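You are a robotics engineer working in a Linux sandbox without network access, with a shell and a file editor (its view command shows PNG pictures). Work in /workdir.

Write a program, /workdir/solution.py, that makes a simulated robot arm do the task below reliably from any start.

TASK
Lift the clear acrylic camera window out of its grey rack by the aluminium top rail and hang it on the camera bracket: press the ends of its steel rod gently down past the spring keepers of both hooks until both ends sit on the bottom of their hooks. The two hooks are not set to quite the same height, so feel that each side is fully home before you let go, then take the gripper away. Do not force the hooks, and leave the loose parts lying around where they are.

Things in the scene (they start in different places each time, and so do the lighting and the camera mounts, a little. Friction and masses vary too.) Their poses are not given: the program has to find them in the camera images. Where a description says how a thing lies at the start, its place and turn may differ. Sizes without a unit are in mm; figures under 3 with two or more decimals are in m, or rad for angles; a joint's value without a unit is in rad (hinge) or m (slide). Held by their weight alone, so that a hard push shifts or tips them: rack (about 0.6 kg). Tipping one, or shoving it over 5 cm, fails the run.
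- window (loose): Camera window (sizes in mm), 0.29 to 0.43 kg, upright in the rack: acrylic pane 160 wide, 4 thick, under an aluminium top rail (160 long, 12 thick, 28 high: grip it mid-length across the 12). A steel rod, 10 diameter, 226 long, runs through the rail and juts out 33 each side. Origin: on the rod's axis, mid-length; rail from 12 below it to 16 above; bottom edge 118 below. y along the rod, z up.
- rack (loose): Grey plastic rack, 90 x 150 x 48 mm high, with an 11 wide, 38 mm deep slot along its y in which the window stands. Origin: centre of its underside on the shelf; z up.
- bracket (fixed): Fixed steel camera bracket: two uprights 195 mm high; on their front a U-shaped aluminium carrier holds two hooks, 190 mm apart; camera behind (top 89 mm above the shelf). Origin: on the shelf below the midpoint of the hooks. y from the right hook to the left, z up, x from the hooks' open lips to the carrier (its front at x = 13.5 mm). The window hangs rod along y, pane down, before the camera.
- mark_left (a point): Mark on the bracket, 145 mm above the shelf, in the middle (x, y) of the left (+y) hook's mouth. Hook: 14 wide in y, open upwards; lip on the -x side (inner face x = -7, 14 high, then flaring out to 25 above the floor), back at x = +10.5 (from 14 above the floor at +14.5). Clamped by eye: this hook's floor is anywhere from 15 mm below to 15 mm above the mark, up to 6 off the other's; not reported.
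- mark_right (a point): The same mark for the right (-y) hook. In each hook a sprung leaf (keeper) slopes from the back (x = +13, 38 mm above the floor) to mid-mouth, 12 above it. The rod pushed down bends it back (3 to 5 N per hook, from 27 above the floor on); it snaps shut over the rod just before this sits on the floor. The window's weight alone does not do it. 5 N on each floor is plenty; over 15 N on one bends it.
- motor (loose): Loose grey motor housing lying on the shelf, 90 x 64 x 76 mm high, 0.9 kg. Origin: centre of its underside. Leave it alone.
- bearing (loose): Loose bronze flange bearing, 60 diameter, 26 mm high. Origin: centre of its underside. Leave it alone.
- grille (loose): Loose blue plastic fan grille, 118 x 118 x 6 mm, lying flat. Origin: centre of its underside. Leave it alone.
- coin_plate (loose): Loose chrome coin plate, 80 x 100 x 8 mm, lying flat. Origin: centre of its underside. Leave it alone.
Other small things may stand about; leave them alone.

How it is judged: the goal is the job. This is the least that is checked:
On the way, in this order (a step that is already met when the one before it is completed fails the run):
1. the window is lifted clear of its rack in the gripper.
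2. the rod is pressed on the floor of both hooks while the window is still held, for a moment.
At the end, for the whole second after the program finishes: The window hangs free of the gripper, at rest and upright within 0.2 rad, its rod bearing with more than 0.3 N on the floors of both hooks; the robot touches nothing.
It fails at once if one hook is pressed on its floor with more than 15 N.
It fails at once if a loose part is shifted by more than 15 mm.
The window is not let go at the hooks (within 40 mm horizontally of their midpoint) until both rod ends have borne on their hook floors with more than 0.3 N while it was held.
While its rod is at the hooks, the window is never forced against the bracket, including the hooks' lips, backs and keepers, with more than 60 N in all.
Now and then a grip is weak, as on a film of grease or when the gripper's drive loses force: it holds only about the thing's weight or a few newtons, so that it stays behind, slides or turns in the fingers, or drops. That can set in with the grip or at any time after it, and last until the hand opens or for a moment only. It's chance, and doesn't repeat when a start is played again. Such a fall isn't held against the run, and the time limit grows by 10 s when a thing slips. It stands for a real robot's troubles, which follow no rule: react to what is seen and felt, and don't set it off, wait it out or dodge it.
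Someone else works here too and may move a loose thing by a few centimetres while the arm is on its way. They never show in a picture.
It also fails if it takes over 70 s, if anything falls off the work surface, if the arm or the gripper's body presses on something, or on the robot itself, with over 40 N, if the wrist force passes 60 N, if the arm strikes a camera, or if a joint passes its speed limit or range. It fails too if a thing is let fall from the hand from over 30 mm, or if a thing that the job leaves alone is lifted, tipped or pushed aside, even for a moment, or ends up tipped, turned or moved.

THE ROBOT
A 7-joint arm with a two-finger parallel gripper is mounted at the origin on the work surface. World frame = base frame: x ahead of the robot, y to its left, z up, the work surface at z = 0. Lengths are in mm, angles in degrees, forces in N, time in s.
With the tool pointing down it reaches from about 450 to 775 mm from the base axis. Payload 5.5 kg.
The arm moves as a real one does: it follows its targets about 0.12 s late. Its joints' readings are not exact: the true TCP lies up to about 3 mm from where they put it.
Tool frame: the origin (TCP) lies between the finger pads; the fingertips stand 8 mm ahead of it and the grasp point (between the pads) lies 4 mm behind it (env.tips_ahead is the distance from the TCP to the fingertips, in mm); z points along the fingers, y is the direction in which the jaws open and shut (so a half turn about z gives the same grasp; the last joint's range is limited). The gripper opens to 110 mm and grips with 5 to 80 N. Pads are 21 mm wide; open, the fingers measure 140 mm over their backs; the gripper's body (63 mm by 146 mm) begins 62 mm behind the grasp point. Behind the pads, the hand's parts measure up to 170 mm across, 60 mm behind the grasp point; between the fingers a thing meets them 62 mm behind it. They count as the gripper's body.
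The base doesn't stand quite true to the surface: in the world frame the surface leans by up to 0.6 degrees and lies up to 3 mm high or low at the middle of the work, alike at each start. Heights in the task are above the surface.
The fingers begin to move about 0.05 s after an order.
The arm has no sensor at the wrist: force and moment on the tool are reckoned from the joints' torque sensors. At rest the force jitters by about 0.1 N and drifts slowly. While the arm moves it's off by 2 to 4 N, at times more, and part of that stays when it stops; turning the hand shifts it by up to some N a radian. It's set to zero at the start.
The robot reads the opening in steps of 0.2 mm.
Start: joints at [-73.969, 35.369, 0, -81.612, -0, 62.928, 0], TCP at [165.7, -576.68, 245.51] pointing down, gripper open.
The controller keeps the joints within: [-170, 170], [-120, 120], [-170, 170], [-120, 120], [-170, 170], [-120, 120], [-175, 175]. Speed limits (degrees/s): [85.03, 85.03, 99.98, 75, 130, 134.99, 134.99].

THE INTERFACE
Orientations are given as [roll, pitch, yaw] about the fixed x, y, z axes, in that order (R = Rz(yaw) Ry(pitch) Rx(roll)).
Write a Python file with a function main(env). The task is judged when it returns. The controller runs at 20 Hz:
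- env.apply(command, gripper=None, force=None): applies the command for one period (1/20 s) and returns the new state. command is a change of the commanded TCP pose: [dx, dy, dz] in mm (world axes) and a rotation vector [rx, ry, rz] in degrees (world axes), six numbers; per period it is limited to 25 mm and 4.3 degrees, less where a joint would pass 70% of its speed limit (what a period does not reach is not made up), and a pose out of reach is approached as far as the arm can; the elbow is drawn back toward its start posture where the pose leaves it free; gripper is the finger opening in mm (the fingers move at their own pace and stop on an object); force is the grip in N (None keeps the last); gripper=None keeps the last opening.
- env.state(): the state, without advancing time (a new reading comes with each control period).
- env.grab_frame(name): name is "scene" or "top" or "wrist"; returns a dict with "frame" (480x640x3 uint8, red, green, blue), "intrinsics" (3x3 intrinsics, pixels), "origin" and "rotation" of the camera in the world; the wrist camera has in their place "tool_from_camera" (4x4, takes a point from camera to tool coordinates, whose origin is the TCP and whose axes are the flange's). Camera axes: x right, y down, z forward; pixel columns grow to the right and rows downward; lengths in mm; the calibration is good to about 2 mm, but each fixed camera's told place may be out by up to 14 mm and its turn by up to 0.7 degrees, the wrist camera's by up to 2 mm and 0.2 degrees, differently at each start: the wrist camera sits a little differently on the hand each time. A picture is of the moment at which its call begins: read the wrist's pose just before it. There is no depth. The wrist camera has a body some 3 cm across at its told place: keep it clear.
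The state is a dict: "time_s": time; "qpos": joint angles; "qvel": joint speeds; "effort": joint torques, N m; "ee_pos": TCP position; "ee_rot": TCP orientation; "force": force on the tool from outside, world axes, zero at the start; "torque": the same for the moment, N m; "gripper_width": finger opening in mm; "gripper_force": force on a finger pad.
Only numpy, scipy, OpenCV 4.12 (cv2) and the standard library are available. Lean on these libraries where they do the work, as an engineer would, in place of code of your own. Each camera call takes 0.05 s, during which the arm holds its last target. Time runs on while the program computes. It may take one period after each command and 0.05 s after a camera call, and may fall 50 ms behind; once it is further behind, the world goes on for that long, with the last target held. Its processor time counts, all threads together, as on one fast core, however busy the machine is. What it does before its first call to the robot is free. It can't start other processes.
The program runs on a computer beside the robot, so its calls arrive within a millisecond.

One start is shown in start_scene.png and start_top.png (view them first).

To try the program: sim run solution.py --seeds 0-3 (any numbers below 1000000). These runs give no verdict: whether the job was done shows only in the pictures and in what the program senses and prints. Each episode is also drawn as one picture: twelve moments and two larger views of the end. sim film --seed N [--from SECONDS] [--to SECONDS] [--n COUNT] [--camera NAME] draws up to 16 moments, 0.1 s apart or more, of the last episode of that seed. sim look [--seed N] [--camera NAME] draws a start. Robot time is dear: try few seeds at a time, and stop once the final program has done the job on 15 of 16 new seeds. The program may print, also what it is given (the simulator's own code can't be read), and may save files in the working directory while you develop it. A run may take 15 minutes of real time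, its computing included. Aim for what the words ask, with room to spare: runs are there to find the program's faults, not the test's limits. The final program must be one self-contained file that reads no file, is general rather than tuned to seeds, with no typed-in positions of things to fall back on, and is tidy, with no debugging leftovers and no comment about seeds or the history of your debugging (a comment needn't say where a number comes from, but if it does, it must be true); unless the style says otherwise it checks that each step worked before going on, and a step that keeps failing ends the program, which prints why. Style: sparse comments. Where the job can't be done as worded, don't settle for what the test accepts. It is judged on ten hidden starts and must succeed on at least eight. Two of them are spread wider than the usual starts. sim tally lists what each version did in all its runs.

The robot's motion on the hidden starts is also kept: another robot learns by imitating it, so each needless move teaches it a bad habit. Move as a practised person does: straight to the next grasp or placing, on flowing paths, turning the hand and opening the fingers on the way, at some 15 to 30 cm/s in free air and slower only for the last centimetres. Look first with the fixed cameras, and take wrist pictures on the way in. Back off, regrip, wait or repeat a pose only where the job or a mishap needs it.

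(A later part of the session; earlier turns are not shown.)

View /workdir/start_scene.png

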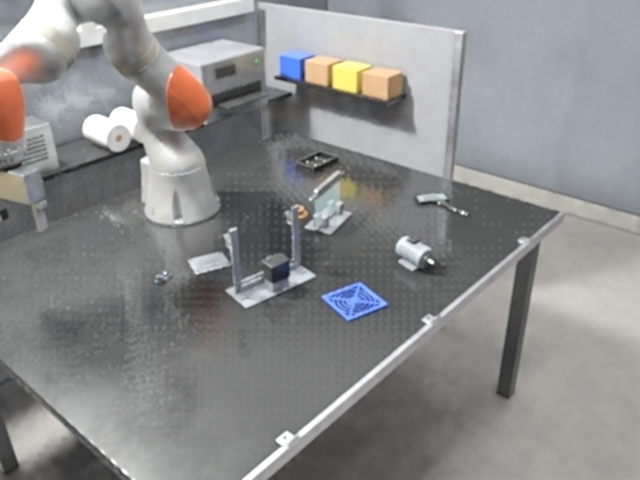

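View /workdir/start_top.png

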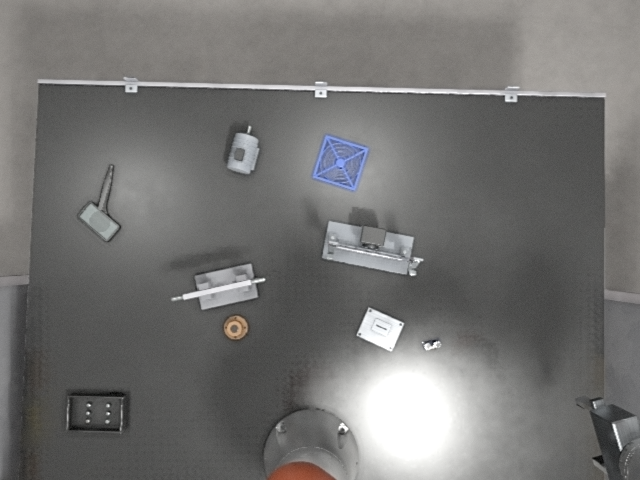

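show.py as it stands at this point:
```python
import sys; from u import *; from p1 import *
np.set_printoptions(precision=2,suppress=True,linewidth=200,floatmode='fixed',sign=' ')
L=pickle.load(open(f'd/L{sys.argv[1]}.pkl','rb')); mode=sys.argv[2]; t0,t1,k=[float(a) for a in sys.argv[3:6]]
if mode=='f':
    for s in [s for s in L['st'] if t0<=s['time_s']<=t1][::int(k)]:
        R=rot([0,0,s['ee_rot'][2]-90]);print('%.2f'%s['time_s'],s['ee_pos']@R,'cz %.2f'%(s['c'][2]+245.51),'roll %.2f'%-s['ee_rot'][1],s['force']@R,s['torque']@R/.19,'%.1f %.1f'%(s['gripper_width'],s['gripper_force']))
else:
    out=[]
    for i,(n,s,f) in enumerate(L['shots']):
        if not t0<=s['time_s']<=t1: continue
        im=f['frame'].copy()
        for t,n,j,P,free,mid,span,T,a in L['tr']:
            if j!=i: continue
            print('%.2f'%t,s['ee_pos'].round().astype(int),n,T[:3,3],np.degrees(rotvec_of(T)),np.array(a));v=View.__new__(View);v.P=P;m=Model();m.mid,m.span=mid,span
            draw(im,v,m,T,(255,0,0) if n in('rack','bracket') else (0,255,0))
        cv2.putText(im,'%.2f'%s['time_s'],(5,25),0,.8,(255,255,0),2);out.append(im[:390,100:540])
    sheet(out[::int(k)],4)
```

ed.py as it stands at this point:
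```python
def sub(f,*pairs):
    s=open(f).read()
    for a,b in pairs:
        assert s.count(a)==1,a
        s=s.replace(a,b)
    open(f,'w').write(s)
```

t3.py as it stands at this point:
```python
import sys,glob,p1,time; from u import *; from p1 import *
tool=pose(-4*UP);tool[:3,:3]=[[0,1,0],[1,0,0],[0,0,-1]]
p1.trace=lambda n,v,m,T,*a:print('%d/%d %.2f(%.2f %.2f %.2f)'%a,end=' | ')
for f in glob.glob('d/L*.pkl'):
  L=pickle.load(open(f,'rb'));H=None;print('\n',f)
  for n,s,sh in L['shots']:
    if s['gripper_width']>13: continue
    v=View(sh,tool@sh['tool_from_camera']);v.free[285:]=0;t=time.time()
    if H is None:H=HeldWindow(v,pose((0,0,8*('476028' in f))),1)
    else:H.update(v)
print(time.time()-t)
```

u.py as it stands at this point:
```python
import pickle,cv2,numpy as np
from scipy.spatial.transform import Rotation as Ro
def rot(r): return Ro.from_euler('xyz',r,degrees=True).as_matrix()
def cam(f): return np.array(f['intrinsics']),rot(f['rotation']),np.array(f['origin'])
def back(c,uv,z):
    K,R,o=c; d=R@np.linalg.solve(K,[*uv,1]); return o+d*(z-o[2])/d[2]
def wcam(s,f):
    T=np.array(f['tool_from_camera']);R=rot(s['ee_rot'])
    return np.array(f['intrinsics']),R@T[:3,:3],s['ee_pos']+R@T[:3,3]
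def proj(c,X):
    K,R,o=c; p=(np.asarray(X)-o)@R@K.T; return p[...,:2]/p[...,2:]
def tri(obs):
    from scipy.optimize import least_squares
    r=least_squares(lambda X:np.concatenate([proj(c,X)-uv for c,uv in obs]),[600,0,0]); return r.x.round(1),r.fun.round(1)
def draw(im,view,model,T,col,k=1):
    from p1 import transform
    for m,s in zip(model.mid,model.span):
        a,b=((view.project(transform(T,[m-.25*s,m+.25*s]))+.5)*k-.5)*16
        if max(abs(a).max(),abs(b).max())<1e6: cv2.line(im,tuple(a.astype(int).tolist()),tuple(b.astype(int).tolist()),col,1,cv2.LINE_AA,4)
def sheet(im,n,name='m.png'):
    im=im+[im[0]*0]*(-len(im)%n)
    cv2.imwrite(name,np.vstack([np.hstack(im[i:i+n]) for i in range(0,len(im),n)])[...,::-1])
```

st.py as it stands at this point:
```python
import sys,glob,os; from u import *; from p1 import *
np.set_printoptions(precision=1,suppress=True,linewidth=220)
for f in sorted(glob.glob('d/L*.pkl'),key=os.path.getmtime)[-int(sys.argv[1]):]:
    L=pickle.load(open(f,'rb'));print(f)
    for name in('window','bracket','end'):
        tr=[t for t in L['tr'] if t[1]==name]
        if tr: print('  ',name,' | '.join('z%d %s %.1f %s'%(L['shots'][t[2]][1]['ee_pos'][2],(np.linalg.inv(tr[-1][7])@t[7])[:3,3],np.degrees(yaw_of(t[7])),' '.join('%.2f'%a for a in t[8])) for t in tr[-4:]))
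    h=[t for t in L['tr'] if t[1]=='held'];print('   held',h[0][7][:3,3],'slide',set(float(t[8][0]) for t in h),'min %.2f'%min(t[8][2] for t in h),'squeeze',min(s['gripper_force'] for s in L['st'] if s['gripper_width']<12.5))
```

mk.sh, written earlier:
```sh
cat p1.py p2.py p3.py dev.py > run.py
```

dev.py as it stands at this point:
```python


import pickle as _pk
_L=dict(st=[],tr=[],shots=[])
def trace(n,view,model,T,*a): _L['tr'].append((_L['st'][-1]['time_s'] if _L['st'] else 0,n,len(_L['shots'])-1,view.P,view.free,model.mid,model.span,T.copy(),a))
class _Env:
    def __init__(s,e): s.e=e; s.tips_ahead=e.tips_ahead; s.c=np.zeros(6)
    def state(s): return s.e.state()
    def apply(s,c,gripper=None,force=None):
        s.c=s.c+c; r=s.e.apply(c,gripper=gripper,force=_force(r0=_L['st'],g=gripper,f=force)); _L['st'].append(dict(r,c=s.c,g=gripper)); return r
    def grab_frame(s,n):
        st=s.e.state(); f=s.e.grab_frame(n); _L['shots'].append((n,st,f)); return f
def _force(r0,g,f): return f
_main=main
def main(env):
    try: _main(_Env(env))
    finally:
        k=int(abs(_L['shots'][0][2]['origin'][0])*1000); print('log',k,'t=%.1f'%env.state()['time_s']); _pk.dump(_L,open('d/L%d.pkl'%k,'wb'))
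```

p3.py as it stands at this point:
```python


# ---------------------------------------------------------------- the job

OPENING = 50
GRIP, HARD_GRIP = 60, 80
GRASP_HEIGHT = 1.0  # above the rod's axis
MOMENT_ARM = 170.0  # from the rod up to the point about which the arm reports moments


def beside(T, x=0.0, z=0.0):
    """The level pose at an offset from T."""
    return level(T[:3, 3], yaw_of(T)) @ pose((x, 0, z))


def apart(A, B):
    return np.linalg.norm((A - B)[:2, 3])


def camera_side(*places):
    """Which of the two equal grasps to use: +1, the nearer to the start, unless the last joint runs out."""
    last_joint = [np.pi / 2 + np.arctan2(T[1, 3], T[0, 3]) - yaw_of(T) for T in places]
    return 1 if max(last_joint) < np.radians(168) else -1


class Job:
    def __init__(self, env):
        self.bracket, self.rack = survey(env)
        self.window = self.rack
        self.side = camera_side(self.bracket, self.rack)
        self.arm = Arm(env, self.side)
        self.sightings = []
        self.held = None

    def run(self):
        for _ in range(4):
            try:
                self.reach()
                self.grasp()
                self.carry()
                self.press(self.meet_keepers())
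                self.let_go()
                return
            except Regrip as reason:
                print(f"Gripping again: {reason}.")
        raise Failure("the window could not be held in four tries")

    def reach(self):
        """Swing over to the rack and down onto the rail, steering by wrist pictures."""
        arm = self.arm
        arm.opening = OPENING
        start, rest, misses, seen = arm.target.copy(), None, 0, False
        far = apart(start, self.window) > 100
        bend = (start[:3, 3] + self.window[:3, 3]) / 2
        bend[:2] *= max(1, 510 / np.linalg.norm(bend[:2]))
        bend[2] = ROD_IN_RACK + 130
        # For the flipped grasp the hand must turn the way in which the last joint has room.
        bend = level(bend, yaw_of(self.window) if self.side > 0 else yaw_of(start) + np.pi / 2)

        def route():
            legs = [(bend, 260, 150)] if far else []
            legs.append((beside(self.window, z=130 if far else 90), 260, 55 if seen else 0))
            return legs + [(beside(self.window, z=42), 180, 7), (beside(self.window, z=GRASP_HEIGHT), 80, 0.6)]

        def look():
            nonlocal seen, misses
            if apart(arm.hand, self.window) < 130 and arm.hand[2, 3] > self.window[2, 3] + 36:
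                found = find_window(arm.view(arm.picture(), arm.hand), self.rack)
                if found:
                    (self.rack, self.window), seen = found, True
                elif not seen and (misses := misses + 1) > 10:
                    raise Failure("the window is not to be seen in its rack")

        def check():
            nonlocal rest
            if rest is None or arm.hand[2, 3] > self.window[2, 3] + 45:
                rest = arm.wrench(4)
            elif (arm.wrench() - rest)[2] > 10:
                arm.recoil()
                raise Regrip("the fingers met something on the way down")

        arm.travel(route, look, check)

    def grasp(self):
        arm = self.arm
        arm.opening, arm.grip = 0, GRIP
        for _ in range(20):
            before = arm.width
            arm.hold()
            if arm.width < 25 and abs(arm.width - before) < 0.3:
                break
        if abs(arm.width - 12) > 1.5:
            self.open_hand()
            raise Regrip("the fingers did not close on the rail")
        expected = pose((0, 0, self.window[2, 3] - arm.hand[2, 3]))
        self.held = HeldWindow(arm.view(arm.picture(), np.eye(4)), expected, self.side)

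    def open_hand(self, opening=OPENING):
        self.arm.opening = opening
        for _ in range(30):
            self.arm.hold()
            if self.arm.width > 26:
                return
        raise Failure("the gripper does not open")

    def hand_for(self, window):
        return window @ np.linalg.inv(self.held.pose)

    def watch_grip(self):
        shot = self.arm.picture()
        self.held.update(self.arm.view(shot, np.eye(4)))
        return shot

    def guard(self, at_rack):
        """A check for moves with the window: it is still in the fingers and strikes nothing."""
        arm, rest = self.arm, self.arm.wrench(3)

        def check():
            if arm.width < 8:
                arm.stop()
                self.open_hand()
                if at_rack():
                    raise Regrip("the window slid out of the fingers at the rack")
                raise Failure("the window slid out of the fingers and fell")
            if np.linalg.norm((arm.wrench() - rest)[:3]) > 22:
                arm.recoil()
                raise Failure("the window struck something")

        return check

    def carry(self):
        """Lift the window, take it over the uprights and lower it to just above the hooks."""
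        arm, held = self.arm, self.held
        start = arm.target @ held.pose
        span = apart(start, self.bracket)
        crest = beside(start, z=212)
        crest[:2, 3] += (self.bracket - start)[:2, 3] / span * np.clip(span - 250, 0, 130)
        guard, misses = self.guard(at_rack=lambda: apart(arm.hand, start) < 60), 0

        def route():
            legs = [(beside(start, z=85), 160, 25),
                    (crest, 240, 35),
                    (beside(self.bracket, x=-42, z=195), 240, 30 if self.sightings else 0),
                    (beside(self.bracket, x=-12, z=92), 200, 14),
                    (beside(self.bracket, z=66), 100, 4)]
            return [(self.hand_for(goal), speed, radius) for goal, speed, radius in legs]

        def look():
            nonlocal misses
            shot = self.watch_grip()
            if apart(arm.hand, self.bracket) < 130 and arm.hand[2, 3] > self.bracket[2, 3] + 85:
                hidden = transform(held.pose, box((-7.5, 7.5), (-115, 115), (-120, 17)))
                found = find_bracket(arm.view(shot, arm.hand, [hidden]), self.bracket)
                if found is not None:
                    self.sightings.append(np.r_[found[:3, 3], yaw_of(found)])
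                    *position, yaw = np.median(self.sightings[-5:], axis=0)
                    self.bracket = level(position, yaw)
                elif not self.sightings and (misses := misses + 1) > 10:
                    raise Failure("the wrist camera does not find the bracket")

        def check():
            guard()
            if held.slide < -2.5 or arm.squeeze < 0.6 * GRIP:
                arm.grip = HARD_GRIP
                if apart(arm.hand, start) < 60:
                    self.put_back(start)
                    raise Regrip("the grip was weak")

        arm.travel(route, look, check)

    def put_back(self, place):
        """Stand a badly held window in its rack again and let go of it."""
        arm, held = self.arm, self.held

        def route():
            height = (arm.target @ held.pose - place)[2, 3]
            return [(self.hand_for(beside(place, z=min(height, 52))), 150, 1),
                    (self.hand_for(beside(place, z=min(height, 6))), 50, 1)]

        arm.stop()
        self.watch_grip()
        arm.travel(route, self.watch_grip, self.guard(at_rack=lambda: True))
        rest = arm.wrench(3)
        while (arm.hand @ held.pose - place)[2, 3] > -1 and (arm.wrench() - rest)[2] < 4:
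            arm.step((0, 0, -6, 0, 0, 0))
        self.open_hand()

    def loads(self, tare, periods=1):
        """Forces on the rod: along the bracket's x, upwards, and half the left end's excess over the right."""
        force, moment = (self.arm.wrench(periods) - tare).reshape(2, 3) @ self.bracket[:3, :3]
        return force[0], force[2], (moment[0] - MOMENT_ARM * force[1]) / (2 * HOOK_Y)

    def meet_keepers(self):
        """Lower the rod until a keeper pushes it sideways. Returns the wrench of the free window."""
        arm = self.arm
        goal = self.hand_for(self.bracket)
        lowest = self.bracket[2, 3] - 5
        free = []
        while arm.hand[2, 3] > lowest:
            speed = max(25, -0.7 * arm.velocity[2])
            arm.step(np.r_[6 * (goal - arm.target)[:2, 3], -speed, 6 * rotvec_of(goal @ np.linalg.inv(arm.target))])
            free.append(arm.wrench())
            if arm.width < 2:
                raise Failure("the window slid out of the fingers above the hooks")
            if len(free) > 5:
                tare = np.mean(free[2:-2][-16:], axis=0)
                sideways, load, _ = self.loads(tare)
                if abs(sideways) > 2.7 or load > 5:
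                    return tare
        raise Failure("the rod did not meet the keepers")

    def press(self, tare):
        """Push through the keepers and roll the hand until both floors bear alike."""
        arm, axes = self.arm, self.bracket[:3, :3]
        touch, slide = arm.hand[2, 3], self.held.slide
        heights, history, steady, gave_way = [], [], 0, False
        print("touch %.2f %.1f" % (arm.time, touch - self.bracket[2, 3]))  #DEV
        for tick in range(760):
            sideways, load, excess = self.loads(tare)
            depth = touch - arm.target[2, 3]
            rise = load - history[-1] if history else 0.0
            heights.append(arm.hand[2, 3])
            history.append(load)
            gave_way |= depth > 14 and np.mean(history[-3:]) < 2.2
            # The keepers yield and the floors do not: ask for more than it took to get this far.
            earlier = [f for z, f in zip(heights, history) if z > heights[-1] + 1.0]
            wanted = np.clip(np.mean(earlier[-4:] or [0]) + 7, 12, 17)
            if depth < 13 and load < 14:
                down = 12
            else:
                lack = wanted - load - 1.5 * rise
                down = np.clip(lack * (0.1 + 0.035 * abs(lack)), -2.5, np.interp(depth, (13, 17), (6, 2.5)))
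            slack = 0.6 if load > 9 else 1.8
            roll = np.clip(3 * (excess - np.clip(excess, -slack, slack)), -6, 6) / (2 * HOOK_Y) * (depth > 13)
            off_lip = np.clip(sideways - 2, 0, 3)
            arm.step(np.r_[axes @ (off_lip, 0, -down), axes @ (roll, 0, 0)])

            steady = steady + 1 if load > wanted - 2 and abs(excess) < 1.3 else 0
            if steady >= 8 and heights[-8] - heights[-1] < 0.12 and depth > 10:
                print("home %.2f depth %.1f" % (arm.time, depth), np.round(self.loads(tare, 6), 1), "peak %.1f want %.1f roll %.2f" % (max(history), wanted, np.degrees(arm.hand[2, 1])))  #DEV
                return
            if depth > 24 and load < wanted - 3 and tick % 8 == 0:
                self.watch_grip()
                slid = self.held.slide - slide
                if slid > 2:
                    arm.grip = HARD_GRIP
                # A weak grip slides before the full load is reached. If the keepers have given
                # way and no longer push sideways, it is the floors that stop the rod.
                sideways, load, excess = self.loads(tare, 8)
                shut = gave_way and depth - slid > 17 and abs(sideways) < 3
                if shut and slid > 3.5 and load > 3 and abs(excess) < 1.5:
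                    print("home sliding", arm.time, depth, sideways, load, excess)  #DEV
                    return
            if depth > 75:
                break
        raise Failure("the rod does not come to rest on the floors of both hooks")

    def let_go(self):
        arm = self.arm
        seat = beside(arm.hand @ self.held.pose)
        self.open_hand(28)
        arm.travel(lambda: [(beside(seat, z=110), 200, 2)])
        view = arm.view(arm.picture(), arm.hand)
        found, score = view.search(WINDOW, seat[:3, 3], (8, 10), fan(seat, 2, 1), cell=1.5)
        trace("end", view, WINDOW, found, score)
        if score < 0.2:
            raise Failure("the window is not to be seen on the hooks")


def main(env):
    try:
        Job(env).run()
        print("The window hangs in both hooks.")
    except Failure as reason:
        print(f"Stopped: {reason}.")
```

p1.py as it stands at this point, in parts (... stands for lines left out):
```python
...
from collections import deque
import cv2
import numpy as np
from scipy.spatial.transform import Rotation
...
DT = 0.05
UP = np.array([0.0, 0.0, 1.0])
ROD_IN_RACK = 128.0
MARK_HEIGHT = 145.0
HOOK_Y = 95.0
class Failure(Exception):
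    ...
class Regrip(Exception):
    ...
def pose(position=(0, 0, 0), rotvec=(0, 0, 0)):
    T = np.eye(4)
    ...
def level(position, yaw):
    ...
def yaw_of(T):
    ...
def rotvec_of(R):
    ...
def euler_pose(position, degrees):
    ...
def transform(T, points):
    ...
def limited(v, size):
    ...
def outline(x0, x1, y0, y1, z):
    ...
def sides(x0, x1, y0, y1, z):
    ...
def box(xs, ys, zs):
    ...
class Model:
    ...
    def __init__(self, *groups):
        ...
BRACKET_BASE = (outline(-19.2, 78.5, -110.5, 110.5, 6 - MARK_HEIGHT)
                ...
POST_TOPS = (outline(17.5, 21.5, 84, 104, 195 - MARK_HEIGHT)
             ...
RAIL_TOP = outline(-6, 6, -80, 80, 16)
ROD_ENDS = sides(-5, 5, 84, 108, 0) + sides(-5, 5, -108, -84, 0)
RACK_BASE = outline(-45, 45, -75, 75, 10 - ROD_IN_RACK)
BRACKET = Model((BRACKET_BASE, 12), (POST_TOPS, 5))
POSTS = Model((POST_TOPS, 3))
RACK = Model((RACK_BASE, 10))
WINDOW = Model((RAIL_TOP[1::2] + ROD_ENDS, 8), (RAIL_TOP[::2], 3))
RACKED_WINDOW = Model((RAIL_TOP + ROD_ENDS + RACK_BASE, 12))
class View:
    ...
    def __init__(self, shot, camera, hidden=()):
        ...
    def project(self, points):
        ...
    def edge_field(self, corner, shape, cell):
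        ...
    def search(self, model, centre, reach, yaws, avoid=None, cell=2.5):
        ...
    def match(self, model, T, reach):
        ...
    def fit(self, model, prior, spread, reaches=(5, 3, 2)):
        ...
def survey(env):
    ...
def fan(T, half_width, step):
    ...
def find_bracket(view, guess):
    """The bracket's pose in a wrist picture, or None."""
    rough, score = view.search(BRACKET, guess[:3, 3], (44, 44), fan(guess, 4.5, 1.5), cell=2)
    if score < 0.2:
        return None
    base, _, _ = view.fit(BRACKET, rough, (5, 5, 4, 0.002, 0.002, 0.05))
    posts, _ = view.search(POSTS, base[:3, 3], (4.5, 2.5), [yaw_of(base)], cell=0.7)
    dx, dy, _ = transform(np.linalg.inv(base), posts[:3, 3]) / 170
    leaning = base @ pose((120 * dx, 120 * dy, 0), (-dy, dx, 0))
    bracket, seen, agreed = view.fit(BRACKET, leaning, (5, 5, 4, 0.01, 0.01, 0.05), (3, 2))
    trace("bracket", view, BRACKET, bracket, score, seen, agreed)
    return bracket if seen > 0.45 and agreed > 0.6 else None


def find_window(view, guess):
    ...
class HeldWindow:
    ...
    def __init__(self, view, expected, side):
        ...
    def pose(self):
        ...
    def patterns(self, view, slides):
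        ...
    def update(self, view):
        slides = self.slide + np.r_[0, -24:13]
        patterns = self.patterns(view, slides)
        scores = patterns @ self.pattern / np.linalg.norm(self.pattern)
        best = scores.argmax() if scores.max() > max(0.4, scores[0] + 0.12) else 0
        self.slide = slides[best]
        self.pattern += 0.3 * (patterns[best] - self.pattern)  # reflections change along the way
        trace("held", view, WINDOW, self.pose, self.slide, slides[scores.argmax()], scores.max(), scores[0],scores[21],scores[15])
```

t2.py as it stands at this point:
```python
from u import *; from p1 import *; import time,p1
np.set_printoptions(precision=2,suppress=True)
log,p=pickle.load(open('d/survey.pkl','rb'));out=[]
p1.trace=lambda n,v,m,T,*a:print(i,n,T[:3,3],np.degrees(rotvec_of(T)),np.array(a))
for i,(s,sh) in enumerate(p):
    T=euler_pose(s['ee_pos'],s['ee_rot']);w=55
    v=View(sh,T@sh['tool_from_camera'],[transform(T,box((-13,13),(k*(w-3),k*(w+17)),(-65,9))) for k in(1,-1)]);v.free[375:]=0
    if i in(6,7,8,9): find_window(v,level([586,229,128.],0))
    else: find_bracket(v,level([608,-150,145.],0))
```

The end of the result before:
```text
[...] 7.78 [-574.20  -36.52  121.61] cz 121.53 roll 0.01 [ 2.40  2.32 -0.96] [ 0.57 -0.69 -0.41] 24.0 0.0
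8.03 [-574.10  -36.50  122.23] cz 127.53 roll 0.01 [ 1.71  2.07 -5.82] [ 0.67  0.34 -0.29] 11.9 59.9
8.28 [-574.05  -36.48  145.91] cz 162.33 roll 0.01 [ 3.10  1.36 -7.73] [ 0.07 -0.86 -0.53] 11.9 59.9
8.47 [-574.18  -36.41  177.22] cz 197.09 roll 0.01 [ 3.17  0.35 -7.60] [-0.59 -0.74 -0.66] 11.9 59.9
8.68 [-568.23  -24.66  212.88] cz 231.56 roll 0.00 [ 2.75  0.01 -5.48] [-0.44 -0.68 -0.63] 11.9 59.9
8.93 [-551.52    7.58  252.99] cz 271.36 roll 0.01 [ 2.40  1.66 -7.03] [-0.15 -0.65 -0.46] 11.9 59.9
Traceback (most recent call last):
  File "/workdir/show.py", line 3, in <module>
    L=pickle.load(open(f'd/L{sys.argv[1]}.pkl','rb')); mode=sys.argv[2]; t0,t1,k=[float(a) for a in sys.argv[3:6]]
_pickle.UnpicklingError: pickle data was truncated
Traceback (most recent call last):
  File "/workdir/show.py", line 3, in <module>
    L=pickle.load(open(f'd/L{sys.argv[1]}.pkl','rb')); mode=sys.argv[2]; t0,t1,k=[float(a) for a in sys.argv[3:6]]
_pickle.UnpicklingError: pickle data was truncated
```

```bash
cd /workdir; sed -i "s/view.P,view.free,/view.P,None,/; s/_L\['shots'\].append((n,st,f))/_L['shots'].append((n,st,f if len(_L['shots'])<45 else _L['shots'][-1][2]))/" dev.py; sh mk.sh; cat run.py inj.py > runi.py; sim run runi.py --seeds 7;  python3 show.py 458780 f 11.5 40 8;  python3 show.py 458780 p 12 24 2
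```

View /workdir/m.png

```text
seed 7: ran (39.14 s, 0.14 s of it while the program computed)
  peaks (forces smoothed over 0.04 s; joint_speed as a share of its limit): {'wrist_N': 8.8, 'joint_speed': 0.41}
  printed:
    touch 11.99 21.3
    home 36.74 depth 63.4 [-1.4 11.  -0.4] peak 11.2 want 12.0 roll -0.02
    The window hangs in both hooks.
    log 458780 t=37.8
seed 7 drawn, picture: /workdir/pics/film_20_7.png
1 run
11.54 [ 575.45 -329.50  178.28] cz 175.75 roll 0.00 [ 1.93 -2.36 -2.87] [-1.36 -1.29  0.04] 12.1 5.0
11.94 [ 575.43 -329.50  168.28] cz 165.75 roll 0.01 [-1.07 -1.08 -2.26] [-0.32  0.92  0.73] 12.1 5.0
12.34 [ 575.12 -329.46  161.48] cz 160.30 roll 0.01 [-5.84 -1.14  1.62] [-0.79  6.09  0.01] 11.9 5.0
12.74 [ 575.08 -329.44  156.64] cz 155.50 roll 0.02 [-5.88  1.10  2.19] [ 0.95  6.45 -0.59] 12.1 4.3
13.14 [ 575.02 -329.44  151.77] cz 151.14 roll 0.02 [-7.08 -0.18 -0.94] [-0.08  7.27 -0.06] 12.1 3.6
13.54 [ 575.54 -329.52  150.34] cz 150.08 roll -0.01 [-0.30 -1.01  3.43] [ 0.24  0.66 -0.63] 12.6 5.1
13.94 [ 575.54 -329.50  149.50] cz 149.21 roll -0.00 [-0.40 -0.98  2.36] [ 0.20  0.67 -0.38] 12.6 5.0
14.34 [ 575.45 -329.50  148.16] cz 147.92 roll 0.00 [-0.60 -1.59 -0.66] [-0.30  0.81  0.19] 12.6 2.2
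14.74 [ 575.49 -329.54  147.25] cz 146.97 roll -0.00 [-0.97 -1.53  1.05] [-0.94  0.72  0.47] 12.3 0.4
15.14 [ 575.54 -329.56  146.39] cz 146.09 roll -0.01 [-0.77 -1.62  3.19] [-0.99  0.77  0.22] 12.3 1.6
15.54 [ 575.55 -329.58  145.69] cz 145.37 roll -0.01 [-1.22 -2.03  4.24] [-1.15  1.21  0.40] 12.3 1.8
15.94 [ 575.56 -329.58  145.01] cz 144.65 roll -0.01 [-1.39 -1.50  4.62] [-0.72  1.43  0.27] 12.3 1.8
16.34 [ 575.55 -329.58  144.21] cz 143.81 roll -0.01 [-1.25 -1.47  4.56] [-0.70  1.26  0.19] 12.3 1.9
16.74 [ 575.56 -329.58  143.29] cz 142.87 roll -0.01 [-1.31 -1.16  4.25] [-0.60  1.24  0.15] 12.3 1.9
17.14 [ 575.55 -329.57  142.30] cz 141.88 roll -0.01 [-1.17 -1.68  3.57] [-1.03  1.03  0.17] 12.3 1.9
17.54 [ 575.56 -329.58  141.33] cz 140.92 roll -0.01 [-0.83 -1.42  3.85] [-0.90  0.83  0.16] 12.3 1.8
17.94 [ 575.56 -329.57  140.39] cz 139.96 roll -0.01 [-1.16 -0.41  4.05] [-0.35  1.08  0.05] 12.3 1.9
18.39 [ 575.56 -329.58  139.49] cz 139.15 roll -0.01 [-1.51 -1.00  4.79] [-0.40  1.31  0.13] 12.3 1.9
18.84 [ 575.56 -329.59  138.66] cz 138.26 roll -0.01 [-1.18 -1.02  4.42] [-0.49  1.16  0.06] 12.3 1.9
19.29 [ 575.56 -329.57  137.70] cz 137.30 roll -0.01 [-0.83 -1.26  3.57] [-0.90  0.89  0.02] 12.3 1.9
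19.74 [ 575.56 -329.58  136.72] cz 136.31 roll -0.01 [-0.99 -0.50  3.24] [-0.42  0.88 -0.04] 12.3 1.9
20.19 [ 575.56 -329.57  135.76] cz 135.35 roll -0.01 [-0.79 -0.45  3.73] [-0.35  0.74 -0.10] 12.3 1.9
20.64 [ 575.56 -329.58  134.86] cz 134.47 roll -0.01 [-0.75 -0.37  4.09] [-0.27  0.77 -0.12] 12.3 1.9
21.09 [ 575.56 -329.58  134.04] cz 133.67 roll -0.01 [-1.39 -0.29  4.08] [-0.10  1.24  0.03] 12.3 1.9
21.54 [ 575.55 -329.58  133.23] cz 132.87 roll -0.01 [-1.05 -0.51  4.60] [-0.03  1.28  0.06] 12.3 1.9
21.99 [ 575.56 -329.57  132.32] cz 131.91 roll -0.01 [-0.52 -0.41  4.23] [-0.15  0.70 -0.20] 12.3 1.8
22.44 [ 575.56 -329.57  131.32] cz 130.91 roll -0.01 [-0.23 -0.53  4.25] [-0.09  0.52 -0.22] 12.3 1.8
22.89 [ 575.57 -329.57  130.34] cz 129.95 roll -0.01 [ 0.12  0.24  4.24] [ 0.15  0.31 -0.37] 12.3 1.8
23.34 [ 575.57 -329.58  129.43] cz 129.02 roll -0.01 [ 0.31 -0.27  3.61] [-0.27  0.17 -0.19] 12.3 1.8
23.79 [ 575.58 -329.58  128.43] cz 128.02 roll -0.01 [ 0.25 -0.21  2.79] [-0.25 -0.16 -0.29] 12.3 1.7
24.24 [ 575.58 -329.58  127.43] cz 127.02 roll -0.01 [-0.15 -0.15  2.26] [-0.30 -0.03 -0.20] 12.3 1.6
24.69 [ 575.59 -329.58  126.43] cz 126.05 roll -0.01 [-0.21 -0.47  2.51] [-0.41  0.20  0.03] 12.3 1.6
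25.14 [ 575.59 -329.57  125.49] cz 125.13 roll -0.01 [-0.07 -0.93  3.11] [-0.32  0.09 -0.01] 12.1 1.5
25.59 [ 575.58 -329.57  124.66] cz 124.39 roll -0.01 [ 0.14 -0.80  3.87] [ 0.05  0.41  0.06] 12.1 1.4
26.04 [ 575.57 -329.57  123.86] cz 123.52 roll -0.01 [-0.28 -0.84  3.02] [-0.16  0.43  0.16] 12.1 1.1
26.49 [ 575.51 -329.54  122.79] cz 122.52 roll -0.00 [-0.34 -0.30  0.97] [ 0.20  0.25  0.07] 12.1 0.0
26.94 [ 575.51 -329.55  121.79] cz 121.52 roll -0.00 [ 0.45 -0.52  0.32] [-0.32 -0.24  0.01] 11.9 0.0
27.39 [ 575.52 -329.54  120.79] cz 120.52 roll -0.00 [ 0.60 -0.96  0.25] [-0.49 -0.33  0.08] 11.6 0.0
27.84 [ 575.51 -329.54  119.79] cz 119.52 roll -0.00 [ 0.43 -1.50  0.39] [-0.89 -0.17  0.23] 11.6 0.0
28.29 [ 575.52 -329.54  118.79] cz 118.52 roll -0.00 [ 0.34 -1.29  0.99] [-0.53 -0.13  0.19] 11.4 0.0
28.74 [ 575.50 -329.55  117.79] cz 117.52 roll -0.00 [ 0.33 -0.62  0.54] [-0.27 -0.06  0.10] 11.1 0.0
29.19 [ 575.51 -329.54  116.79] cz 116.52 roll -0.00 [ 0.85 -0.18  0.40] [-0.08 -0.53 -0.19] 11.1 0.0
29.64 [ 575.51 -329.55  115.79] cz 115.52 roll -0.00 [ 0.31 -0.14  0.42] [-0.13 -0.16 -0.01] 10.9 0.0
30.09 [ 575.51 -329.54  114.79] cz 114.52 roll -0.00 [ 0.20  0.05  0.66] [ 0.24  0.04 -0.05] 10.9 0.0
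30.54 [ 575.51 -329.53  113.79] cz 113.52 roll -0.00 [-0.35  0.73  0.86] [ 0.56  0.31 -0.06] 10.6 0.0
30.99 [ 575.51 -329.54  112.79] cz 112.52 roll -0.00 [-0.57  0.60  0.48] [ 0.55  0.40  0.01] 10.4 0.0
31.44 [ 575.51 -329.55  111.79] cz 111.52 roll -0.00 [ 0.04  0.19  0.48] [ 0.36  0.08 -0.06] 10.4 0.0
31.89 [ 575.51 -329.54  110.78] cz 110.52 roll -0.00 [-0.52  0.19  0.48] [ 0.30  0.43  0.19] 10.2 0.0
32.34 [ 575.51 -329.55  109.80] cz 109.52 roll -0.00 [-0.57  0.45  1.30] [ 0.58  0.56  0.03] 9.9 0.0
32.79 [ 575.51 -329.54  108.79] cz 108.52 roll -0.00 [-0.18  0.07  0.97] [ 0.50  0.30  0.02] 9.9 0.0
33.24 [ 575.51 -329.55  107.79] cz 107.52 roll -0.00 [ 0.14  0.22  1.12] [ 0.48  0.12 -0.14] 9.7 0.0
33.69 [ 575.51 -329.55  106.79] cz 106.52 roll -0.00 [ 0.44 -0.34  1.13] [ 0.14 -0.09 -0.09] 9.4 0.0
34.14 [ 575.51 -329.54  105.79] cz 105.52 roll -0.00 [ 0.22 -0.56  1.36] [ 0.05  0.06  0.03] 9.4 0.0
34.59 [ 575.51 -329.55  104.79] cz 104.52 roll -0.00 [ 0.30 -0.59  0.91] [-0.10 -0.19  0.03] 9.2 0.0
35.04 [ 575.51 -329.54  103.78] cz 103.52 roll -0.00 [-0.20 -1.13  0.30] [-0.58  0.09  0.22] 9.2 0.0
35.49 [ 575.50 -329.55  102.79] cz 102.52 roll -0.00 [-0.10 -1.63  0.75] [-0.80  0.23  0.51] 9.0 0.0
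35.94 [ 575.52 -329.55  101.81] cz 101.52 roll -0.00 [-0.10 -1.48  1.90] [-0.84  0.05  0.48] 8.7 0.0
36.39 [ 575.73 -329.62  101.64] cz 101.29 roll -0.01 [-0.06 -0.31  8.02] [-0.13  0.19  0.46] 8.7 0.0
36.79 [ 575.75 -329.63  101.62] cz 101.24 roll -0.02 [-0.34 -0.16  9.20] [ 0.07  0.21  0.44] 8.5 0.0
37.19 [ 575.49 -329.73  113.75] cz 131.24 roll 0.02 [ 0.41 -1.15 -2.49] [-0.93 -0.36  0.19] 28.1 0.0
37.59 [ 576.78 -331.24  186.61] cz 200.58 roll -0.01 [ 0.01 -1.31 -0.34] [-1.21 -0.41  0.31] 28.1 0.0
18.04 [ 607 -267  140] held [ 1.03 -1.38  0.45] [ 0.00 -0.00  0.01] [ 0.00 12.00 -0.02 -0.18 -0.19 -0.18]
18.49 [ 607 -267  139] held [ 1.03 -1.38  0.45] [ 0.00 -0.00  0.01] [ 0.00  2.00  0.25  0.23  0.10  0.03]
18.94 [ 607 -267  138] held [ 1.03 -1.38  0.45] [ 0.00 -0.00  0.01] [ 0.00  1.00  0.64  0.61  0.36  0.25]
19.39 [ 607 -267  137] held [ 1.03 -1.38  0.45] [ 0.00 -0.00  0.01] [ 0.00  2.00  0.82  0.76  0.49  0.37]
19.84 [ 607 -267  136] held [ 1.03 -1.38  0.45] [ 0.00 -0.00  0.01] [ 0.00  2.00  0.90  0.81  0.54  0.44]
20.29 [ 607 -267  136] held [ 1.03 -1.38  0.45] [ 0.00 -0.00  0.01] [ 0.00  2.00  0.90  0.81  0.57  0.47]
20.74 [ 607 -267  135] held [ 1.03 -1.38  0.45] [ 0.00 -0.00  0.01] [ 0.00  2.00  0.91  0.82  0.57  0.48]
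21.19 [ 607 -267  134] held [ 1.03 -1.38  0.45] [ 0.00 -0.00  0.01] [ 0.00  2.00  0.91  0.82  0.58  0.51]
21.64 [ 607 -267  133] held [ 1.03 -1.38  0.45] [ 0.00 -0.00  0.01] [ 0.00  2.00  0.90  0.81  0.58  0.53]
22.09 [ 607 -267  132] held [ 1.03 -1.38  0.45] [ 0.00 -0.00  0.01] [ 0.00  2.00  0.87  0.78  0.57  0.55]
22.54 [ 607 -267  131] held [ 1.03 -1.38  0.45] [ 0.00 -0.00  0.01] [ 0.00  2.00  0.86  0.75  0.56  0.58]
22.99 [ 607 -267  130] held [ 1.03 -1.38  0.45] [ 0.00 -0.00  0.01] [ 0.00  2.00  0.84  0.74  0.59  0.60]
23.44 [ 607 -267  129] held [ 1.03 -1.38  0.45] [ 0.00 -0.00  0.01] [ 0.00  2.00  0.83  0.75  0.61  0.62]
23.89 [ 607 -267  128] held [ 1.03 -1.38  0.45] [ 0.00 -0.00  0.01] [ 0.00  2.00  0.84  0.77  0.62  0.63]
```

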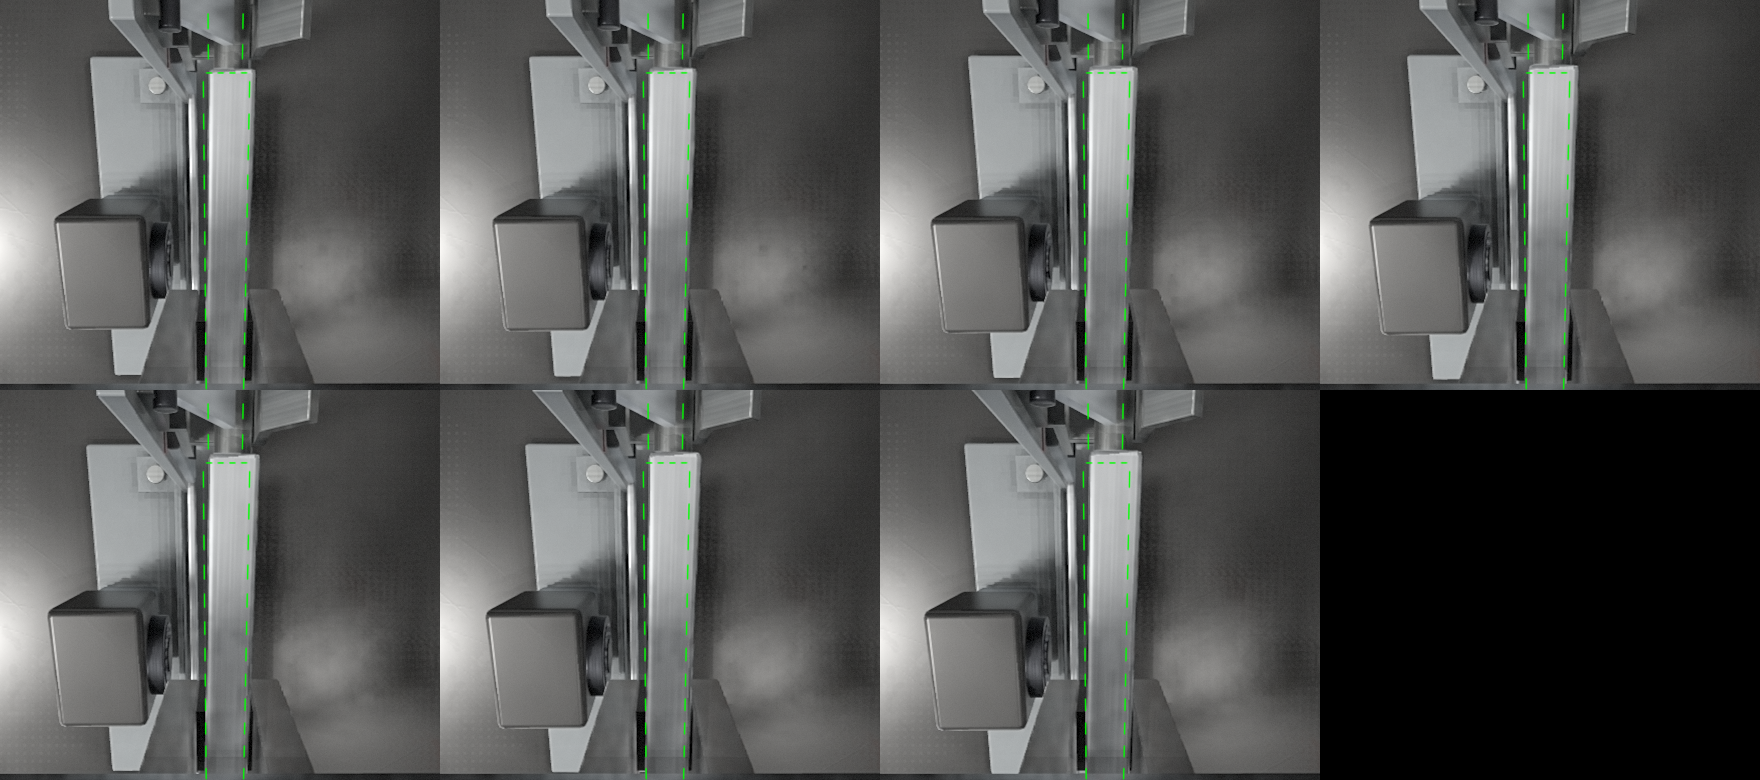

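```bash
cd /workdir; python3 - <<'E'
from ed import sub
s=open('p3.py').read()
a=s.index("            if depth > 24 and load <");b=s.index("            if depth > 75")
s=s[:a]+'''            # Deeper than the hooks go, the fingers are sliding down the rail. If the keepers have
            # given way, it is the floors that stop the rod; if not, the palm will push it home.
            if depth > 27:
                arm.grip = HARD_GRIP
                sideways, load, excess = self.loads(tare, 8)
                if depth > 33 and gave_way and abs(sideways) < 3 and load > 3 and abs(excess) < 1.5:
                    print("The grip slid, with both ends of the rod home.")
                    return
'''+s[b:]
open('p3.py','w').write(s)
sub('p3.py',("gave_way |= depth > 14 and np.mean(history[-3:]) < 2.2","gave_way |= 14 < depth < 27 and np.mean(history[-3:]) < np.percentile(history, 80) - 2.5"),
("touch, slide = arm.hand[2, 3], self.held.slide","touch = arm.hand[2, 3]"),
("        if score < 0.2:","        if score < 0.35:"),("found, score = view.search(WINDOW, seat","_, score = view.search(WINDOW, seat"),('WINDOW, found, score)','WINDOW, _, score)'))
sub('p1.py',('''        best = scores.argmax() if scores.max() > max(0.4, scores[0] + 0.12) else 0
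        self.slide = slides[best]
''','''        best = scores.argmax() if scores.max() > 0.4 else 0
        if scores[best] > scores[0] + 0.12:
            self.slide = slides[best]
'''))
E
cat >> mk.sh <<'E'
cat p1.py p2.py p3.py | grep -v '#DEV\|^ *trace(' > solution.py
E
sh mk.sh; python3 t3.py | sed 's/ [-0-9.]*([^)]*)//g'
cat > t4.py <<'E'
from u import *; from p1 import *; import glob
log,p=pickle.load(open('d/survey.pkl','rb'))
for s,sh in p[1:3]:
    v=View(sh,euler_pose(s['ee_pos'],s['ee_rot'])@sh['tool_from_camera']);v.free[372:]=0
    print('empty bracket',v.search(WINDOW,np.array([620,-166,150.]),(8,10),np.radians([-2,-1,0,1]),cell=1.5)[1])
for f in glob.glob('d/L*.pkl'):
    L=pickle.load(open(f,'rb'));B=[t[7] for t in L['tr'] if t[1]=='bracket']
    if not B: continue
    B=np.linalg.inv(level(B[-1][:3,3],yaw_of(B[-1])));g=np.array([(0,y,z) for y in range(-80,81,8) for z in range(-118,17,8)]+[(0,y,0) for y in(-113,113)]);m=1e9
    for s in L['st']:
        T=B@level(s['ee_pos']+[0,0,3],np.radians(s['ee_rot'][2]-90))
        if s['gripper_width']>13 or np.hypot(*T[:2,3])<26: continue
        q=transform(T,g);q[:,1]=abs(q[:,1])
        for lo,hi in(((-18,84,-145),(22,104,40)),((10,84,-145),(22,104,55))): m=min(m,np.linalg.norm(q-np.clip(q,lo,hi),axis=1).min())
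    yin=[(B@np.r_[s['ee_pos'],1])[:3] for s in L['st'] if s['gripper_width']<13];yin=[q for q in yin if abs(q[1])<30 and q[0]>-24 and q[2]<160][0]
    print(f,'clear %.1f'%m,'entry',yin.round(1))
E
python3 t4.py
```

```text

 d/L465657.pkl
0/-1 | 0/-1 | 0/-1 | 0/0 | 0/0 | 0/0 | 0/0 | 0/0 | 0/0 | 0/0 | 0/0 | 
 d/L458780.pkl
0/0 | 0/0 | 0/0 | 0/0 | 0/0 | 0/0 | 0/0 | 0/0 | 0/0 | 0/0 | 0/0 | 0/0 | 0/0 | 0/12 | 0/2 | 0/1 | 0/2 | 3/3 | 3/4 | 3/5 | 6/6 | 6/7 | 8/8 | 8/9 | 10/10 | 10/11 | 12/12 | 12/13 | 14/14 | 14/15 | 16/16 | 16/17 | 18/18 | 18/19 | 18/20 | 21/21 | 21/22 | 23/23 | 23/24 | 23/24 | 23/24 | 24/24 | 24/24 | 24/24 | 24/24 | 24/24 | 24/24 | 24/24 | 24/24 | 24/24 | 24/24 | 24/24 | 24/24 | 24/24 | 
 d/L472268.pkl
0/0 | 0/0 | 0/0 | 0/0 | 0/0 | 0/0 | 0/0 | 0/-2 | 0/-2 | 0/-2 | 0/-2 | 0/-2 | 0/-2 | 0/-2 | 0/-2 | 0/-2 | 0/-2 | 
 d/L480763.pkl
0/0 | 0/0 | 0/0 | 0/0 | 0/0 | 0/0 | -4/-4 | -4/-4 | -4/-4 | 
 d/L476028.pkl
0/0 | 0/0 | 0/0 | 0/0 | 0/0 | 0/0 | 0/0 | 0/0 | 0/0 | 0/0 | 0/0 | 0/0 | 0/0 | 
 d/L513943.pkl
0/0 | 0/0 | 0/0 | 0/0 | 0/0 | 0/0 | 0/0 | 0/0 | 0/0 | 0/0 | 
 d/L494165.pkl
0/-1 | 0/-2 | 0/-2 | 0/-2 | 0/-2 | 0/-2 | 0/-2 | 0/-2 | 0/-2 | 0/-2 | 0/-2 | 0/-2 | 
 d/L508442.pkl
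-8/-8 | -8/4 | 2/2 | 2/2 | 2/2 | 2/3 | 2/3 | 2/3 | 2/3 | 2/3 | 2/3 | 2/3 | 2/3 | 2/3 | 
 d/L483734.pkl
0/0 | 0/0 | 0/0 | 0/0 | 0/0 | 0/0 | 0/0 | 0/0 | 0/0 | 0.007194042205810547
empty bracket 0.45892522
empty bracket 0.42783517
d/L465657.pkl clear 9.0 entry [-22.5   9.2 119.1]
d/L458780.pkl clear 10.3 entry [-23.4  -5.4 120.5]
d/L472268.pkl clear 11.3 entry [-23.6   4.5 116.4]
d/L480763.pkl clear 8.8 entry [-22.5   3.5 125.3]
d/L476028.pkl clear 5.3 entry [-23.6 -13.3 123.8]
d/L513943.pkl clear 11.0 entry [-20.8   3.7 106.4]
d/L494165.pkl clear 8.5 entry [-22.8   3.8 104.2]
d/L508442.pkl clear 7.5 entry [-22.6  -7.5 123.2]
d/L483734.pkl clear 5.0 entry [-23.3 -18.3 153.5]
```

```bash
cd /workdir; python3 - <<'E'
from ed import sub
sub('p3.py',("x=-12, z=92), 200, 14)","x=-30, z=96), 200, 16)"),("score < 0.35","score < 0.5"),
('''  #DEV
                return
            # Deeper''','''  #DEV
                print(f"Home {depth:.0f} mm below the first touch, with {load / 2 + excess:.1f} N on the left hook "
                      f"and {load / 2 - excess:.1f} N on the right.")
                return
            # Deeper'''))
E
sh mk.sh; cat run.py inj.py > runi.py; sim run runi.py --seeds 7; sim run run.py --seeds 34,39,41,50,51,52 | grep -v drawn; python3 st.py 6; python3 t4.py
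```

```text
seed 7: ran (24.26 s, 0.16 s of it while the program computed)
  peaks (forces smoothed over 0.04 s; joint_speed as a share of its limit): {'wrist_N': 7.15, 'joint_speed': 0.41}
  printed:
    touch 12.06 20.7
    The grip slid, with both ends of the rod home.
    The window hangs in both hooks.
    log 458780 t=23.0
seed 7 drawn, picture: /workdir/pics/film_21_7.png
1 run
seed 34: ran (16.23 s, 0.18 s of it while the program computed)
  peaks (forces smoothed over 0.04 s; joint_speed as a share of its limit): {'wrist_N': 15.76, 'joint_speed': 0.54}
  printed:
    touch 9.43 30.9
    home 13.83 depth 21.5 [-3.  11.2 -0.6] peak 11.6 want 12.0 roll -0.04
    Home 21 mm below the first touch, with 5.2 N on the left hook and 6.2 N on the right.
    The window hangs in both hooks.
    log 469078 t=14.9
seed 39: ran (17.68 s, 0.18 s of it while the program computed)
  peaks (forces smoothed over 0.04 s; joint_speed as a share of its limit): {'wrist_N': 11.31, 'joint_speed': 0.44}
  printed:
    touch 10.88 20.8
    home 15.28 depth 21.2 [-1.7 11.1 -0.1] peak 11.2 want 12.0 roll 0.56
    Home 21 mm below the first touch, with 5.3 N on the left hook and 5.9 N on the right.
    The window hangs in both hooks.
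    log 480025 t=16.4
seed 41: ran (17.63 s, 0.18 s of it while the program computed)
  peaks (forces smoothed over 0.04 s; joint_speed as a share of its limit): {'wrist_N': 12.34, 'joint_speed': 0.57}
  printed:
    touch 10.23 21.2
    home 15.23 depth 22.0 [-1.8 11.6  0.2] peak 11.7 want 12.0 roll 0.32
    Home 22 mm below the first touch, with 6.0 N on the left hook and 5.7 N on the right.
    The window hangs in both hooks.
    log 469745 t=16.3
seed 50: ran (18.18 s, 0.18 s of it while the program computed)
  peaks (forces smoothed over 0.04 s; joint_speed as a share of its limit): {'wrist_N': 9.87, 'joint_speed': 0.42}
  printed:
    touch 10.58 13.9
    home 15.78 depth 22.8 [-2.4 11.4  0.3] peak 11.7 want 12.0 roll 1.30
    Home 23 mm below the first touch, with 6.1 N on the left hook and 5.6 N on the right.
    The window hangs in both hooks.
    log 478336 t=16.9
seed 51: ran (16.94 s, 0.19 s of it while the program computed)
  peaks (forces smoothed over 0.04 s; joint_speed as a share of its limit): {'wrist_N': 9.22, 'joint_speed': 0.57}
  printed:
    touch 11.29 17.6
    home 14.54 depth 18.3 [-2.9 11.4  0.1] peak 11.7 want 12.0 roll -0.88
    Home 18 mm below the first touch, with 5.8 N on the left hook and 5.9 N on the right.
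    The window hangs in both hooks.
    log 479602 t=15.6
seed 52: ran (18.06 s, 0.16 s of it while the program computed)
  peaks (forces smoothed over 0.04 s; joint_speed as a share of its limit): {'wrist_N': 11.05, 'joint_speed': 0.63}
  printed:
    touch 10.71 38.7
    home 15.66 depth 22.4 [-1.1 11.6 -0.4] peak 11.6 want 12.0 roll -0.38
    Home 22 mm below the first touch, with 5.6 N on the left hook and 6.1 N on the right.
    The window hangs in both hooks.
    log 502247 t=16.8
6 run
d/L480025.pkl
   window z253 [0.7 0.2 1.1] -6.2 0.54 0.63 0.87 | z243 [ 0.2  0.4 -0.2] -5.9 0.76 0.77 0.74 | z191 [ 0.2  0.3 -0.2] -6.1 0.63 0.70 0.50 | z159 [ 0. -0.  0.] -6.2 0.51 0.63 0.61
   bracket z337 [-0.8  0.8  0.8] -30.9 0.64 1.00 0.90 | z325 [-0.5  0.4  0.9] -30.9 0.43 0.66 0.82 | z268 [-0.   1.1 -1.7] -31.0 0.37 0.64 0.74 | z236 [-0.  0.  0.] -31.4 0.34 0.63 0.72
   end z244 [ 0. -0.  0.] -30.2 0.71
   held [-0.6 -0.8 -0.1] slide {0.0} min 0.90 squeeze 59.92736220359802
d/L469078.pkl
   window z253 [0.1 0.5 0.7] -10.5 0.60 0.73 0.89 | z242 [ 0.   0.1 -0.6] -10.6 0.79 0.80 0.88 | z187 [ 0.1  0.  -0.3] -10.7 0.61 0.70 0.69 | z155 [0. 0. 0.] -10.7 0.52 0.63 0.58
   bracket z336 [-1.1 -0.8  8.1] 26.2 0.59 0.80 0.75 | z331 [-1.7 -0.1  7.2] 26.4 0.42 0.80 0.70 | z281 [-0.3  0.9  0.7] 26.5 0.39 0.67 0.76 | z242 [ 0. -0.  0.] 26.6 0.37 0.64 0.77
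   end z250 [-0.  0.  0.] 27.6 0.71
   held [ 1.2 -1.4  0.4] slide {0.0} min 0.82 squeeze 59.99043345451355
d/L469745.pkl
   window z253 [ 0.5 -1.   1.7] 34.9 0.59 0.82 0.98 | z253 [ 0.7 -0.2 -0.5] 34.7 0.60 0.60 0.94 | z221 [0. 0. 0.] 34.8 0.69 0.80 0.60
   bracket z337 [-0.1 -0.4  4.7] -6.8 0.40 0.59 0.75 | z332 [-1.   0.4  4.3] -6.8 0.45 0.74 0.81 | z288 [-1.4  0.2  3.6] -6.8 0.54 0.88 0.84 | z248 [-0.  0.  0.] -6.8 0.43 0.64 0.77
   end z247 [0. 0. 0.] -7.0 0.70
   held [ 0.3 -0.4  0.5] slide {0.0} min 0.83 squeeze 59.98716115951538
d/L478336.pkl
   window z253 [-0.1 -1.   6.7] 20.7 0.45 0.37 0.59 | z253 [0.5 0.  1.9] 18.6 0.66 0.80 0.77 | z241 [0.3 0.1 0.8] 19.1 0.73 0.80 0.77 | z186 [-0.  0.  0.] 18.9 0.65 0.70 0.50
   bracket z337 [-2.9  1.   9.3] -3.8 0.41 0.68 0.71 | z325 [-3.7  0.8 10.4] -3.7 0.57 0.88 0.88 | z270 [-3.5  1.   8.6] -3.7 0.52 0.83 0.83 | z238 [-0.  0.  0.] -4.0 0.35 0.64 0.66
   end z235 [0. 0. 0.] -4.9 0.64
   held [-0.9 -1.4  0.5] slide {0.0} min 0.70 squeeze 59.98487412929535
d/L479602.pkl
   window z253 [0.8 0.  0.9] 5.8 0.49 0.43 0.92 | z253 [ 0.3 -0.   0.4] 5.8 0.71 1.00 0.78 | z241 [ 0.1  0.1 -0.2] 5.7 0.74 1.00 0.77 | z186 [0. 0. 0.] 5.7 0.58 0.70 0.76
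   bracket z336 [-0.4  0.   2.2] -2.5 0.48 0.77 0.86 | z325 [-0.7 -0.7  3.6] -2.7 0.57 0.97 0.85 | z270 [-0.6  0.1  2.7] -2.7 0.38 0.67 0.69 | z237 [0. 0. 0.] -2.7 0.33 0.64 0.72
   end z243 [0. 0. 0.] -2.8 0.70
   held [ 1.  -0.1  0.5] slide {0.0} min 0.72 squeeze 59.984949231147766
d/L502247.pkl
   window z253 [0.3 0.4 1.1] -22.9 0.65 0.73 0.93 | z242 [0.1 0.4 0.4] -23.0 0.71 0.80 0.96 | z187 [-0.4  0.1  0. ] -22.8 0.62 0.70 0.71 | z155 [ 0.  0. -0.] -23.1 0.53 0.63 0.55
   bracket z336 [-1.2  0.2  3.2] -12.0 0.39 0.63 0.86 | z335 [-1.5 -1.6  7.1] -12.0 0.44 0.75 0.86 | z307 [-0.1 -2.5  1.9] -12.1 0.39 0.68 0.80 | z225 [ 0. -0. -0.] -12.0 0.33 0.61 0.79
   end z256 [-0.  0.  0.] -13.0 0.65
   held [ 0.5 -1.7  0.4] slide {0.0} min 0.81 squeeze 59.969526529312134
empty bracket 0.45892522
empty bracket 0.42783517
d/L465657.pkl clear 9.0 entry [-22.5   9.2 119.1]
d/L469745.pkl clear 8.8 entry [-21.6   3.6  87.3]
d/L458780.pkl clear 12.4 entry [-22.8  -1.6  87.7]
d/L472268.pkl clear 11.3 entry [-23.6   4.5 116.4]
d/L478336.pkl clear 11.8 entry [-23.8   3.9  92.4]
d/L480763.pkl clear 8.8 entry [-22.5   3.5 125.3]
d/L476028.pkl clear 5.3 entry [-23.6 -13.3 123.8]
d/L513943.pkl clear 11.0 entry [-20.8   3.7 106.4]
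d/L502247.pkl clear 9.1 entry [-24.   -2.7  90.2]
d/L469078.pkl clear 12.2 entry [-22.8   3.5  92.3]
d/L479602.pkl clear 11.2 entry [-23.  -2.  86.]
d/L494165.pkl clear 8.5 entry [-22.8   3.8 104.2]
d/L508442.pkl clear 7.5 entry [-22.6  -7.5 123.2]
d/L480025.pkl clear 8.3 entry [-23.7  -1.   89.7]
d/L483734.pkl clear 5.0 entry [-23.3 -18.3 153.5]
```

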